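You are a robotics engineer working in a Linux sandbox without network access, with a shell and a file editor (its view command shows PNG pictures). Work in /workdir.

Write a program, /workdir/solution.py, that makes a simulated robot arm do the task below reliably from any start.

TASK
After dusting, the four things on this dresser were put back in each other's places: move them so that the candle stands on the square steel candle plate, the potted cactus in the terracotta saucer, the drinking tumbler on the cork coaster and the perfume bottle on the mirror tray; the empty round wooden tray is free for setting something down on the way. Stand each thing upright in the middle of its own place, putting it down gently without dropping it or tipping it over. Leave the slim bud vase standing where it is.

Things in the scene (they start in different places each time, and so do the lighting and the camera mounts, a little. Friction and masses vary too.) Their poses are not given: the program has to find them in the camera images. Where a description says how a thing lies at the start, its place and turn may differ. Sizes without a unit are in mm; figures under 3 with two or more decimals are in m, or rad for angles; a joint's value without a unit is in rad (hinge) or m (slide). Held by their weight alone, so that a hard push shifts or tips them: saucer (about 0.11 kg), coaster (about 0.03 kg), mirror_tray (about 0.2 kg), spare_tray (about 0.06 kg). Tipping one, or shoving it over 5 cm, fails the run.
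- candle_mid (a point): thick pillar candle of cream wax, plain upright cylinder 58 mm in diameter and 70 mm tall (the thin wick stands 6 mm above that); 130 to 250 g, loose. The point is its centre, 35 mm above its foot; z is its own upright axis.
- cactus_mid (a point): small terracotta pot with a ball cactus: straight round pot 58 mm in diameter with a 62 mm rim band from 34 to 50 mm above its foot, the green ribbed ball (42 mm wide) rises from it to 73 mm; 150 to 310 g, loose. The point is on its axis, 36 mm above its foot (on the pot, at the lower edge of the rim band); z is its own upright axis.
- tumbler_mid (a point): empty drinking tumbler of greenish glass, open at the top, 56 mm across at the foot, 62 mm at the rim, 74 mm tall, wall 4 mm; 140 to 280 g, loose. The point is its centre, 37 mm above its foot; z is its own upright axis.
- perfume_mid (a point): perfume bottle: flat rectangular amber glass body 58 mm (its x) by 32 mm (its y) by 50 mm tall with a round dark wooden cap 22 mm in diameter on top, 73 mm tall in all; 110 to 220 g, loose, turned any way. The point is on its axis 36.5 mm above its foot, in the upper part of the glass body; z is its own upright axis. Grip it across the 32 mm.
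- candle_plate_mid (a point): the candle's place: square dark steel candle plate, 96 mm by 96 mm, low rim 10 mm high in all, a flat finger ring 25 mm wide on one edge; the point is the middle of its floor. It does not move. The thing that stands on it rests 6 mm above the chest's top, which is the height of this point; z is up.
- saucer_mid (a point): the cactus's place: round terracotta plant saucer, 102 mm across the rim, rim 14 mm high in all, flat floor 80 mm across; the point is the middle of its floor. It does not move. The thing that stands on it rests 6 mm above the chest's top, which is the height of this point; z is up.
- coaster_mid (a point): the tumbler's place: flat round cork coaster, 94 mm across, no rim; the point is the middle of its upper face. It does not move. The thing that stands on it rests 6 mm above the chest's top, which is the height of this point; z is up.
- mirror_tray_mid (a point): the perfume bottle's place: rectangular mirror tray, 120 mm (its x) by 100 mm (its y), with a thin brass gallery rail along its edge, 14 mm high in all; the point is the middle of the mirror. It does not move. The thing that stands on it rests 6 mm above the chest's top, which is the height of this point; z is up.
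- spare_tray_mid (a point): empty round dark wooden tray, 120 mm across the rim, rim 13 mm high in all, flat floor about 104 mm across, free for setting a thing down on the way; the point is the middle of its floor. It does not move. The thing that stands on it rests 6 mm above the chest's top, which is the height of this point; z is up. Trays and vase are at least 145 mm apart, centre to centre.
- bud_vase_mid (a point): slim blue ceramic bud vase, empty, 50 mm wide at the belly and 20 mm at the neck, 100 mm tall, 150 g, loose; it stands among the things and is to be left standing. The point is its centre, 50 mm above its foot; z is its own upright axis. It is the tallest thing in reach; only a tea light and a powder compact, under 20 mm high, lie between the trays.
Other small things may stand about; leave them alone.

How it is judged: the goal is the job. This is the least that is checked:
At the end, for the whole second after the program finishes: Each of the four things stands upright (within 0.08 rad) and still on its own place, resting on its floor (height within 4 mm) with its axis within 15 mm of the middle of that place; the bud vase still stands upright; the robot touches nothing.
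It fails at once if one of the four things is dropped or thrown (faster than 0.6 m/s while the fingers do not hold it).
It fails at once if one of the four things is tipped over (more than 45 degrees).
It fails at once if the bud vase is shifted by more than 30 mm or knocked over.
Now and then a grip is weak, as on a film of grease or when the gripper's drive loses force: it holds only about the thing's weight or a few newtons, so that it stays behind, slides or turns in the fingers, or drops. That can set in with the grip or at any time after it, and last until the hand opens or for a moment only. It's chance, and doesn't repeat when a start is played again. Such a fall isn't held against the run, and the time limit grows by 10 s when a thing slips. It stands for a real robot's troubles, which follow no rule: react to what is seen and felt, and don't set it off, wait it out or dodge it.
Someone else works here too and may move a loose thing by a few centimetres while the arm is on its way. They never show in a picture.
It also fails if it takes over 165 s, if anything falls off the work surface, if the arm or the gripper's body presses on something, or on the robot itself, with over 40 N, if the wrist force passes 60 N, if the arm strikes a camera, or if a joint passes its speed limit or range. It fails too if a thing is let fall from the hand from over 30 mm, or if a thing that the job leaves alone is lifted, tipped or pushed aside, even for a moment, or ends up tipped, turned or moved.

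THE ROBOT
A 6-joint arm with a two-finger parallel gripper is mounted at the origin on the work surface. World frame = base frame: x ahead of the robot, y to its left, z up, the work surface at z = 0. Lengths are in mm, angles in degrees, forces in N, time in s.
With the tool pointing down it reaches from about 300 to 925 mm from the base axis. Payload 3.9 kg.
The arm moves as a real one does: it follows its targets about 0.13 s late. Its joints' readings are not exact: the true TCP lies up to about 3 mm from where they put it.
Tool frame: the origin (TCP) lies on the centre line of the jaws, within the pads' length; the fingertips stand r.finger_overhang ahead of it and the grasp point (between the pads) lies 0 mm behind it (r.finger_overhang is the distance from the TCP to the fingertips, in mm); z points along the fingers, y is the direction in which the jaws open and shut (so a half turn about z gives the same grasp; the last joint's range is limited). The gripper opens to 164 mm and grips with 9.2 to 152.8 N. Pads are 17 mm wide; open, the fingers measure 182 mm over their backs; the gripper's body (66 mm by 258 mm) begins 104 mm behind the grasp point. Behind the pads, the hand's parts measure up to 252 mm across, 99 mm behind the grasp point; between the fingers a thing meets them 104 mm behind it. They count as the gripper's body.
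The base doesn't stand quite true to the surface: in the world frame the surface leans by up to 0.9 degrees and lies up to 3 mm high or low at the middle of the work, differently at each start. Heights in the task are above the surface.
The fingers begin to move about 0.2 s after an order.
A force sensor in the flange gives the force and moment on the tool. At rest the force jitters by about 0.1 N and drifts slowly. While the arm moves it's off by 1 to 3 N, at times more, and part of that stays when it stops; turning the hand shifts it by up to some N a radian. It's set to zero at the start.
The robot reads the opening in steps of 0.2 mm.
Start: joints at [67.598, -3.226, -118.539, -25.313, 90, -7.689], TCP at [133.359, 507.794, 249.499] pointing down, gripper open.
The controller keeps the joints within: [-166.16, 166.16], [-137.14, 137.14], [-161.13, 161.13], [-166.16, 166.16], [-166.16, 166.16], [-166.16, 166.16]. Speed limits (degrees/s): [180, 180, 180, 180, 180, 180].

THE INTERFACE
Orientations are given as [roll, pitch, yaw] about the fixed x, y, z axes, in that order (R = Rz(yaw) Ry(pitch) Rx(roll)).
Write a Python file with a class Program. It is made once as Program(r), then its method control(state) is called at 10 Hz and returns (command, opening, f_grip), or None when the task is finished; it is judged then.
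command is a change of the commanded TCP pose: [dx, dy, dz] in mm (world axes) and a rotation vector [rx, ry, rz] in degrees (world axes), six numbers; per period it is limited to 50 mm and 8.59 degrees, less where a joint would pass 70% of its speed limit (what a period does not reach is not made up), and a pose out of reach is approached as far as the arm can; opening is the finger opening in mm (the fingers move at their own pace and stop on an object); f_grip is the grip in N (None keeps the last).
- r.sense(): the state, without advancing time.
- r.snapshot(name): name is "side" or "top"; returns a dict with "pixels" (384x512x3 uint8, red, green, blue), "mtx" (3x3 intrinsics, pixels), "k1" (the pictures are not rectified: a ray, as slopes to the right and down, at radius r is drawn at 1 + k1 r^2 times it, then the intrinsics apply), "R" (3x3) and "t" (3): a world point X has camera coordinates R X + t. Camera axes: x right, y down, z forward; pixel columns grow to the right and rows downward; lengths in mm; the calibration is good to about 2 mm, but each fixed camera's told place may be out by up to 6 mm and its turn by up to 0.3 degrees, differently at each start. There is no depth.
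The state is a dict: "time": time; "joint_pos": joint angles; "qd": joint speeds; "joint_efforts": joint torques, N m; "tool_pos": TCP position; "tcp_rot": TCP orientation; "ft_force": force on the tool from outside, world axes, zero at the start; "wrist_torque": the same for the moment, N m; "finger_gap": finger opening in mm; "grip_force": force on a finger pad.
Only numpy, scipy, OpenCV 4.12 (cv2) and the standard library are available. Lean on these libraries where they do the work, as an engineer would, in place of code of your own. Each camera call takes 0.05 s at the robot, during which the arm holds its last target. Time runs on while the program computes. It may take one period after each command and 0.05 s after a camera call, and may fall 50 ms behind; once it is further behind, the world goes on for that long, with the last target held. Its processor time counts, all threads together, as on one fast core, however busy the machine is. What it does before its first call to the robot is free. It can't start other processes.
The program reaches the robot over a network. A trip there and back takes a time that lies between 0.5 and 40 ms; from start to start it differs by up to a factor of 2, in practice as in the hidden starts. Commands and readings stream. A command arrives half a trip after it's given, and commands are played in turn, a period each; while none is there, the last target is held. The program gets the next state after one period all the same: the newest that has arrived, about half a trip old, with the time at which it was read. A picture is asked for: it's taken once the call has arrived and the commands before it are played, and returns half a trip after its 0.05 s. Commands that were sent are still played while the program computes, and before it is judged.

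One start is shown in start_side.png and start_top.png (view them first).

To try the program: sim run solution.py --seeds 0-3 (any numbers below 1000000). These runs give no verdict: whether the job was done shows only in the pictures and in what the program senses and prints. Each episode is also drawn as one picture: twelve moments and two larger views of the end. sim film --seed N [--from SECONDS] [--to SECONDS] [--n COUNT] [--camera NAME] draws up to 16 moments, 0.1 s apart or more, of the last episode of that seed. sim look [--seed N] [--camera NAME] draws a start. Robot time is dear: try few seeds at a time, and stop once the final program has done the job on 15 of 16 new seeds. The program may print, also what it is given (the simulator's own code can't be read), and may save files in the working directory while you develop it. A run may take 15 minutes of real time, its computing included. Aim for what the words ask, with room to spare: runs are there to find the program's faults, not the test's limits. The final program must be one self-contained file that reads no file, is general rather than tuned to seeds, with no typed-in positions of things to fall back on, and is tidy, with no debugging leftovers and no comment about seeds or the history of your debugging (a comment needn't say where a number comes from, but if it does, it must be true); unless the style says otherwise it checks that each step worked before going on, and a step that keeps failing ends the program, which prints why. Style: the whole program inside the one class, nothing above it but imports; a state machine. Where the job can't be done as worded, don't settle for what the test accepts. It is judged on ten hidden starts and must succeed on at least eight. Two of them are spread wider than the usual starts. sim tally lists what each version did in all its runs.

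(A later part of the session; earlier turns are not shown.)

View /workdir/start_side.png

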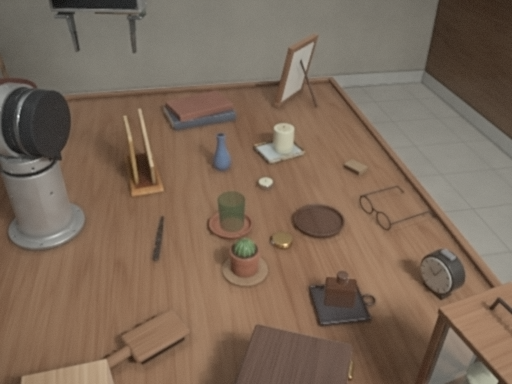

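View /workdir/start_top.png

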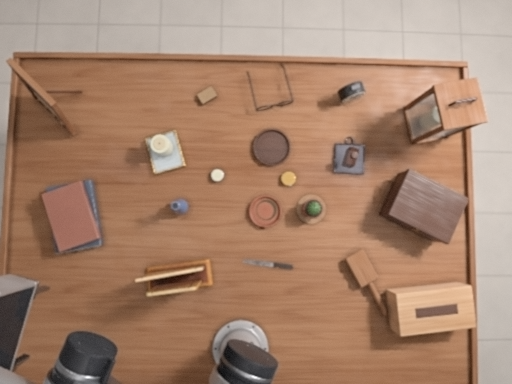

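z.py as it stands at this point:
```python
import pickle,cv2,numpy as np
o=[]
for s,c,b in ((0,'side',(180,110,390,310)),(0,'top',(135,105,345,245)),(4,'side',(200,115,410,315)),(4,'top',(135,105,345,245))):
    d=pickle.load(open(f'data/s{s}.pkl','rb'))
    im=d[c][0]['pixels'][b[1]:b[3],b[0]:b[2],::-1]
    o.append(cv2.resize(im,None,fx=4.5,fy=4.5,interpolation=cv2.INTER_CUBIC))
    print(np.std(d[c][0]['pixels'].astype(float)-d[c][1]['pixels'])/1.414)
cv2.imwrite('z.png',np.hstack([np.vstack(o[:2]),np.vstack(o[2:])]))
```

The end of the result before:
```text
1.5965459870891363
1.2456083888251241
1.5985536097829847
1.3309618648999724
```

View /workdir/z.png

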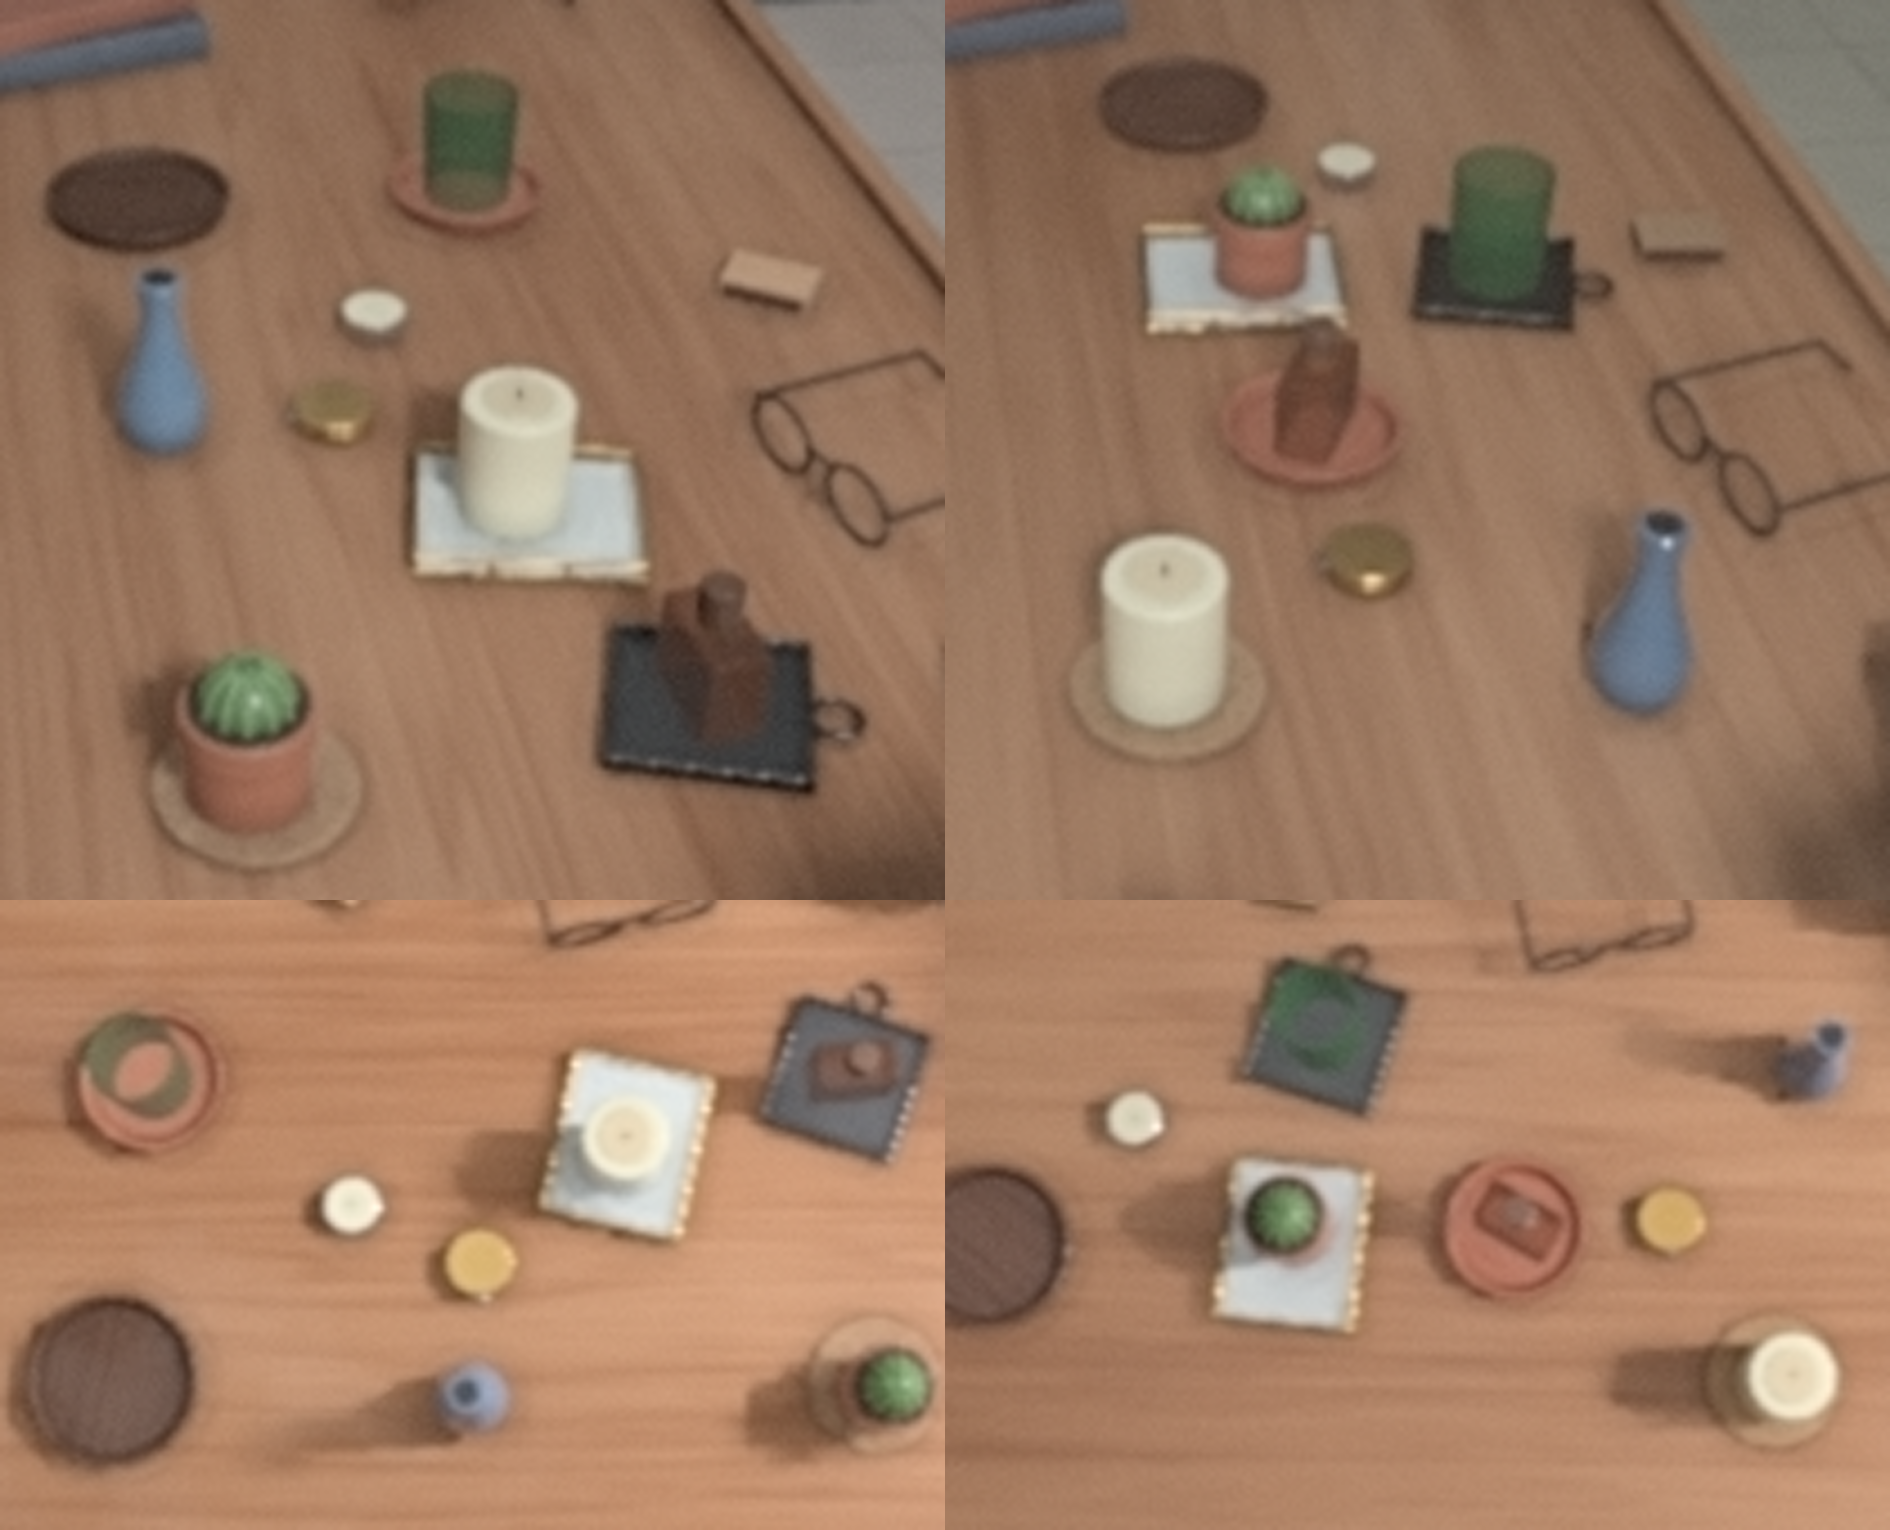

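```bash
cd /workdir; cat > z.py <<'E'
import pickle,cv2,numpy as np
o=[]
for s in (0,6,21,22):
  row=[]
  for c,b in (('top',(120,90,400,290)),('side',(150,110,420,310))):
    d=pickle.load(open(f'data/s{s}.pkl','rb'))
    im=np.log(d[c][0]['pixels'][b[1]:b[3],b[0]:b[2]].astype(np.float32)+4)
    im-=np.median(im.reshape(-1,3),0)
    f1=im[...,0]-im[...,1]; f2=im[...,0]-2*im[...,1]+im[...,2]
    row+=[f1,f2]
  o.append(np.hstack(row))
cv2.imwrite('z.png',cv2.resize(np.clip(128+np.vstack(o)*600,0,255).astype('uint8'),None,fx=1.7,fy=1.7))
E
python3 z.py
cat > mv.py <<'E'
import numpy as np, pickle
from scipy.spatial.transform import Rotation as Ro
class Program:
    def __init__(s, r):
        s.r=r; s.g=s.run(); s.log=[]; s.im=[]
    def go(s,p,yaw,T,op):
        p0=s.p.copy(); R1=Ro.from_euler('xyz',[180,0,yaw],degrees=True); rv=(R1*s.R.inv()).as_rotvec(degrees=True)
        n=int(T*10); u=np.linspace(0,1,n+1); u=u**3*(10-15*u+6*u*u)
        for du in np.diff(u):
            s.p=s.p+du*(p-p0)
            yield np.r_[du*(p-p0),du*rv],op,20
        s.R=R1
        for i in range(8): yield np.zeros(6),op,20
        s.im.append((s.st,s.r.snapshot('side'),s.r.snapshot('top')))
    def run(s):
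        s.p=s.st['tool_pos'].copy(); s.R=Ro.from_euler('xyz',s.st['tcp_rot'],degrees=True)
        yield from s.go(np.array([550,150,130.]),90,2,110)
        yield from s.go(np.array([500,-250,130.]),0,2.5,58)
        yield from s.go(np.array([500,-250,180.]),0,.6,164)
        pickle.dump((s.log,s.im),open('data/mv.pkl','wb'))
    def control(s, st):
        s.st=st
        c=next(s.g,None)
        s.log.append((st,s.p.copy()))
        return c
E
sim run mv.py --seeds 0; python3 - <<'E'
import pickle,cv2,numpy as np
np.set_printoptions(precision=2,suppress=True,linewidth=200)
log,im=pickle.load(open('data/mv.pkl','rb'))
for st,p in log: print('%.2f'%st['time'],p,st['tool_pos']-p,st['tcp_rot'],st['ft_force'],st['wrist_torque'],st['finger_gap'])
cv2.imwrite('z2.png',cv2.resize(np.vstack([np.hstack([a['pixels'],b['pixels']]) for _,a,b in im])[...,::-1],None,fx=1.7,fy=1.7))
E
```

View /workdir/z.png

View /workdir/z2.png

```text
seed 0: ran (9.15 s)
  peaks (forces smoothed over 0.04 s; joint_speed as a share of its limit): {'wrist_N': 1.88, 'joint_speed': 0.4}
seed 0 drawn, picture: /workdir/pics/film_29_0.png
1 run
0.00 [133.71 507.02 248.92] [-0.48  0.41  0.14] [-179.99    0.06   75.29] [0. 0. 0.] [-0. -0.  0.] 164.052
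0.10 [136.79 504.37 248.04] [-3.62  3.06  1.04] [-179.99    0.06   75.29] [-0.01 -0.19  0.04] [-0.    0.    0.01] 164.052
0.20 [144.31 497.92 245.89] [-10.65   9.24   3.34] [-179.99    0.04   75.32] [-1.27  0.64 -0.14] [0.05 0.08 0.  ] 164.052
0.30 [157.36 486.73 242.16] [-20.87  18.23   6.46] [-180.      0.01   75.44] [-1.77  0.58  0.49] [0.07 0.13 0.  ] 156.023
0.40 [176.37 470.43 236.73] [-33.23  28.97  10.03] [-180.     -0.     75.68] [-1.89  1.27  0.85] [ 0.1   0.13 -0.02] 141.91799999999998
0.50 [201.19 449.14 229.64] [-46.27  40.39  13.79] [180.    -0.    76.08] [-1.71  1.28  0.57] [ 0.11  0.16 -0.  ] 127.16199999999999
0.60 [231.24 423.37 221.06] [-58.93  51.55  17.5 ] [-180.     -0.01   76.69] [-2.44  1.08  0.5 ] [0.13 0.16 0.  ] 113.491
0.70 [265.53 393.97 211.27] [-70.    61.5   20.78] [179.99  -0.02  77.5 ] [-2.75  1.33  0.28] [ 0.12  0.15 -0.  ] 110.45299999999999
0.80 [302.8  362.   200.62] [-78.8   69.54  23.4 ] [179.99  -0.02  78.49] [-2.45  1.58 -0.21] [ 0.11  0.14 -0.  ] 110.01899999999999
0.90 [341.61 328.71 189.53] [-84.7   75.1   25.16] [179.98  -0.03  79.64] [-2.2   0.63  0.01] [ 0.1   0.11 -0.  ] 110.01899999999999
1.00 [380.42 295.43 178.44] [-87.62  78.08  26.63] [179.93  -0.09  80.91] [-1.47  0.87 -0.59] [ 0.03  0.08 -0.  ] 110.01899999999999
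1.10 [417.7  263.46 167.79] [-88.08  78.67  26.98] [179.91  -0.09  82.23] [-1.39  0.6  -0.45] [0.02 0.06 0.  ] 110.01899999999999
1.20 [451.99 234.06 158.  ] [-85.41  76.37  26.29] [179.9   -0.08  83.57] [-0.7   1.39 -0.65] [ 0.02  0.05 -0.  ] 110.01899999999999
1.30 [482.03 208.29 149.42] [-79.69  70.18  23.57] [179.99  -0.01  84.89] [-2.73 -0.1  -0.87] [-0.03  0.05  0.  ] 110.01899999999999
1.40 [506.86 187.   142.32] [-70.24  61.41  20.59] [-179.98    0.01   86.11] [-1.2   1.24 -0.77] [-0.06 -0.03  0.  ] 110.01899999999999
1.50 [525.86 170.7  136.9 ] [-58.43  50.74  17.13] [-179.97    0.01   87.19] [-0.94  0.68 -0.46] [-0.07 -0.04  0.  ] 110.01899999999999
1.60 [538.91 159.51 133.17] [-45.39  39.01  13.33] [-179.97    0.01   88.11] [-0.92  0.42 -0.67] [-0.1  -0.08  0.  ] 110.01899999999999
1.70 [546.43 153.06 131.02] [-32.45  27.32   9.39] [-179.95    0.01   88.83] [-1.18 -0.86 -0.57] [-0.12 -0.06  0.01] 110.01899999999999
1.80 [549.52 150.41 130.14] [-20.72  16.84   5.89] [-179.95    0.01   89.35] [-1.39 -0.68 -0.63] [-0.12 -0.06  0.02] 110.01899999999999
1.90 [550. 150. 130.] [-11.64   9.14   3.4 ] [-179.96    0.     89.7 ] [-1.07 -0.64 -0.42] [-0.12 -0.05  0.01] 110.01899999999999
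2.00 [550. 150. 130.] [-6.53  5.32  2.16] [-179.99   -0.03   89.89] [-1.82 -0.19 -0.39] [-0.05 -0.01 -0.  ] 110.01899999999999
2.10 [550. 150. 130.] [-4.69  4.06  1.68] [-179.99   -0.05   89.97] [-2.56  0.21 -0.43] [-0.01  0.06  0.01] 110.01899999999999
2.20 [550. 150. 130.] [-4.08  3.88  1.64] [179.99  -0.06  90.  ] [-2.85  0.67 -0.61] [ 0.03  0.07 -0.01] 110.01899999999999
2.30 [550. 150. 130.] [-3.88  3.82  1.61] [179.99  -0.06  90.01] [-3.04  0.86 -0.54] [ 0.01  0.09 -0.  ] 110.01899999999999
2.40 [550. 150. 130.] [-3.83  3.78  1.57] [179.99  -0.06  90.01] [-2.95  0.92 -0.52] [0.01 0.08 0.  ] 110.01899999999999
2.50 [550. 150. 130.] [-3.79  3.73  1.52] [179.99  -0.06  90.01] [-2.97  0.6  -0.3 ] [0.01 0.09 0.  ] 110.01899999999999
2.60 [550. 150. 130.] [-3.72  3.71  1.56] [179.99  -0.06  90.01] [-2.88  0.71 -0.36] [0.01 0.08 0.  ] 110.01899999999999
2.70 [550. 150. 130.] [-3.73  3.65  1.5 ] [180.    -0.06  90.  ] [-2.66  0.82 -0.62] [0.01 0.09 0.  ] 110.01899999999999
2.80 [549.97 149.76 130.  ] [-3.67  3.9   1.52] [179.99  -0.06  90.  ] [-2.55  0.58 -0.53] [0.01 0.08 0.  ] 110.01899999999999
3.02 [549.77 148.19 130.  ] [-3.41  5.43  1.56] [179.99  -0.07  90.  ] [-2.85  0.32 -0.34] [ 0.    0.07 -0.  ] 110.01899999999999
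3.12 [549.28 144.27 130.  ] [-2.79  9.06  1.6 ] [179.98  -0.07  89.97] [-2.32  0.6  -0.72] [0.04 0.07 0.  ] 110.01899999999999
3.22 [548.41 137.3  130.  ] [-1.61 14.72  1.63] [179.97  -0.07  89.65] [-2.08  0.73  0.32] [0.06 0.04 0.01] 101.77299999999998
3.32 [547.1  126.83 130.  ] [-0.74 21.81  1.61] [179.97  -0.07  88.87] [-1.99  0.68 -0.18] [ 0.08  0.06 -0.  ] 87.88499999999999
3.42 [545.34 112.7  130.  ] [ 0.   29.66  1.52] [179.98  -0.07  87.45] [-2.24  1.28 -0.11] [0.1  0.05 0.  ] 72.91199999999999
3.52 [543.12  94.94 130.  ] [ 0.88 37.86  1.52] [179.99  -0.07  85.3 ] [-1.39  1.77 -0.71] [0.1  0.04 0.01] 60.543
3.62 [540.47  73.79 130.  ] [ 1.85 45.86  1.54] [179.99  -0.07  82.36] [-1.39  0.98 -0.97] [ 0.08  0.01 -0.  ] 58.373
3.72 [537.46  49.64 130.  ] [ 2.87 53.39  1.62] [179.98  -0.07  78.62] [-0.82  1.14 -0.61] [ 0.07 -0.    0.01] 57.939
3.82 [534.13  23.02 130.  ] [ 3.76 59.95  1.61] [179.99  -0.07  74.12] [ 1.43  1.15 -0.11] [ 0.07 -0.03 -0.  ] 57.939
3.92 [530.57  -5.43 130.  ] [ 4.54 65.25  1.63] [179.98  -0.07  68.92] [ 1.    1.23 -1.06] [ 0.08 -0.05 -0.01] 57.939
4.02 [526.87 -35.02 130.  ] [ 5.09 69.18  1.6 ] [179.99  -0.08  63.14] [1.02 1.64 0.25] [ 0.07 -0.07 -0.01] 57.939
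4.12 [523.13 -64.98 130.  ] [ 5.43 71.4   1.66] [179.99  -0.08  56.91] [ 3.08 -1.09 -0.1 ] [ 0.02 -0.11 -0.01] 57.939
4.22 [519.43 -94.57 130.  ] [ 5.54 71.95  1.65] [179.99  -0.08  50.37] [ 3.78 -1.58  0.7 ] [-0.04 -0.13 -0.02] 57.939
4.32 [ 515.87 -123.02  130.  ] [ 5.4  70.76  1.65] [179.99  -0.08  43.7 ] [ 3.73 -1.14 -0.12] [-0.06 -0.12 -0.02] 57.939
4.42 [ 512.54 -149.64  130.  ] [ 4.79 67.94  1.68] [179.99  -0.09  37.05] [ 4.1  -1.94  0.25] [-0.11 -0.2  -0.04] 57.939
4.52 [ 509.53 -173.79  130.  ] [ 3.75 63.68  1.6 ] [179.99  -0.09  30.61] [ 5.01 -3.12 -0.77] [-0.14 -0.16 -0.03] 57.939
4.62 [ 506.88 -194.94  130.  ] [ 3.08 57.8   1.81] [179.96  -0.13  24.53] [ 5.36 -4.71 -0.19] [-0.19 -0.19 -0.04] 57.939
4.72 [ 504.66 -212.7   130.  ] [ 2.11 50.82  1.8 ] [179.97  -0.13  18.95] [ 5.62 -5.46 -0.08] [-0.23 -0.21 -0.06] 57.939
4.82 [ 502.9  -226.83  130.  ] [ 1.04 42.97  1.82] [179.97  -0.13  14.01] [ 6.39 -6.08 -0.59] [-0.29 -0.22 -0.07] 57.939
4.92 [ 501.59 -237.3   130.  ] [-0.09 34.67  1.83] [179.97  -0.13   9.79] [ 7.01 -6.25  0.16] [-0.29 -0.24 -0.07] 57.939
5.02 [ 500.72 -244.27  130.  ] [-1.22 26.41  1.81] [179.98  -0.13   6.35] [ 6.62 -7.3  -0.21] [-0.31 -0.22 -0.08] 57.939
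5.12 [ 500.23 -248.19  130.  ] [-2.14 18.7   1.77] [179.99  -0.12   3.75] [ 5.84 -7.43 -0.35] [-0.34 -0.21 -0.07] 57.939
5.22 [ 500.03 -249.76  130.  ] [-2.81 12.13  1.71] [180.    -0.11   1.93] [ 7.   -8.01  0.31] [-0.33 -0.23 -0.09] 57.939
5.32 [ 500. -250.  130.] [-3.29  7.39  1.64] [-180.     -0.1     0.82] [ 6.74 -7.49 -0.98] [-0.32 -0.24 -0.09] 57.939
5.42 [ 500. -250.  130.] [-3.58  4.96  1.52] [-180.     -0.08    0.27] [ 6.44 -7.29 -0.43] [-0.29 -0.24 -0.08] 57.939
5.52 [ 500. -250.  130.] [-3.6   4.1   1.56] [-180.     -0.08    0.07] [ 6.41 -7.61 -0.08] [-0.28 -0.24 -0.08] 57.939
5.62 [ 500. -250.  130.] [-3.62  3.9   1.53] [-180.     -0.07    0.02] [ 6.44 -7.11  0.1 ] [-0.26 -0.23 -0.07] 57.939
5.72 [ 500. -250.  130.] [-3.66  3.79  1.49] [-180.     -0.06    0.01] [ 6.69 -7.02 -0.55] [-0.28 -0.25 -0.08] 57.939
5.82 [ 500. -250.  130.] [-3.62  3.75  1.51] [180.    -0.06   0.01] [ 6.93 -7.   -0.23] [-0.26 -0.26 -0.08] 57.939
5.92 [ 500. -250.  130.] [-3.64  3.71  1.54] [179.99  -0.06   0.  ] [ 6.93 -7.12 -0.28] [-0.28 -0.24 -0.09] 57.939
6.02 [ 500. -250.  130.] [-3.66  3.67  1.52] [179.99  -0.06   0.  ] [ 6.58 -6.95 -0.27] [-0.27 -0.25 -0.08] 57.939
6.12 [ 500. -250.  130.] [-3.66  3.66  1.53] [179.99  -0.06  -0.  ] [ 6.68 -7.14 -0.41] [-0.26 -0.25 -0.09] 57.939
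6.22 [ 500.   -250.    131.77] [-3.68  3.67 -0.29] [180.    -0.06  -0.  ] [ 6.54 -7.15 -0.3 ] [-0.26 -0.24 -0.09] 57.939
6.43 [ 500.   -250.    140.49] [-3.73  3.66 -9.04] [-179.99   -0.04    0.  ] [ 6.55 -7.19 -0.15] [-0.27 -0.25 -0.08] 57.939
6.53 [ 500. -250.  155.] [ -4.07   3.89 -22.28] [-179.94    0.05   -0.  ] [ 6.27 -7.63 -1.75] [-0.26 -0.24 -0.08] 57.939
6.63 [ 500.   -250.    169.51] [ -4.06   3.91 -29.81] [-179.93    0.05   -0.  ] [ 6.33 -7.12 -1.85] [-0.27 -0.23 -0.08] 66.18499999999999
6.73 [ 500.   -250.    178.23] [ -3.71   3.63 -26.12] [-179.97    0.     -0.  ] [ 6.55 -7.93 -0.74] [-0.28 -0.25 -0.07] 80.29
6.83 [ 500. -250.  180.] [ -3.43   3.44 -14.21] [180.    -0.05  -0.  ] [ 6.72 -7.61  0.39] [-0.3  -0.23 -0.08] 95.04599999999999
6.93 [ 500. -250.  180.] [-3.26  3.37 -4.09] [179.97  -0.1   -0.  ] [ 6.69 -7.33  1.47] [-0.28 -0.25 -0.08] 109.80199999999999
7.03 [ 500. -250.  180.] [-3.46  3.47  0.12] [179.97  -0.09  -0.01] [ 6.86 -8.14 -0.2 ] [-0.29 -0.23 -0.08] 124.77499999999999
7.13 [ 500. -250.  180.] [-3.69  3.65  0.99] [-180.     -0.05   -0.  ] [ 6.19 -7.25 -0.43] [-0.26 -0.23 -0.08] 139.748
7.23 [ 500. -250.  180.] [-3.82  3.71  1.1 ] [-179.99   -0.03   -0.  ] [ 6.64 -7.11 -0.5 ] [-0.26 -0.24 -0.08] 154.504
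7.33 [ 500. -250.  180.] [-3.77  3.72  1.23] [-179.99   -0.03    0.  ] [ 6.48 -7.23 -0.78] [-0.28 -0.24 -0.07] 162.74999999999997
7.43 [ 500. -250.  180.] [-3.73  3.65  1.35] [-180.     -0.05   -0.  ] [ 6.68 -7.43 -0.53] [-0.28 -0.23 -0.08] 163.83499999999998
7.53 [ 500. -250.  180.] [-3.7   3.64  1.42] [180.    -0.05  -0.01] [ 6.76 -7.31 -0.69] [-0.28 -0.25 -0.09] 164.052
7.63 [ 500. -250.  180.] [-3.7   3.64  1.46] [180.    -0.05  -0.01] [ 6.88 -7.42 -0.49] [-0.28 -0.25 -0.08] 164.052
```

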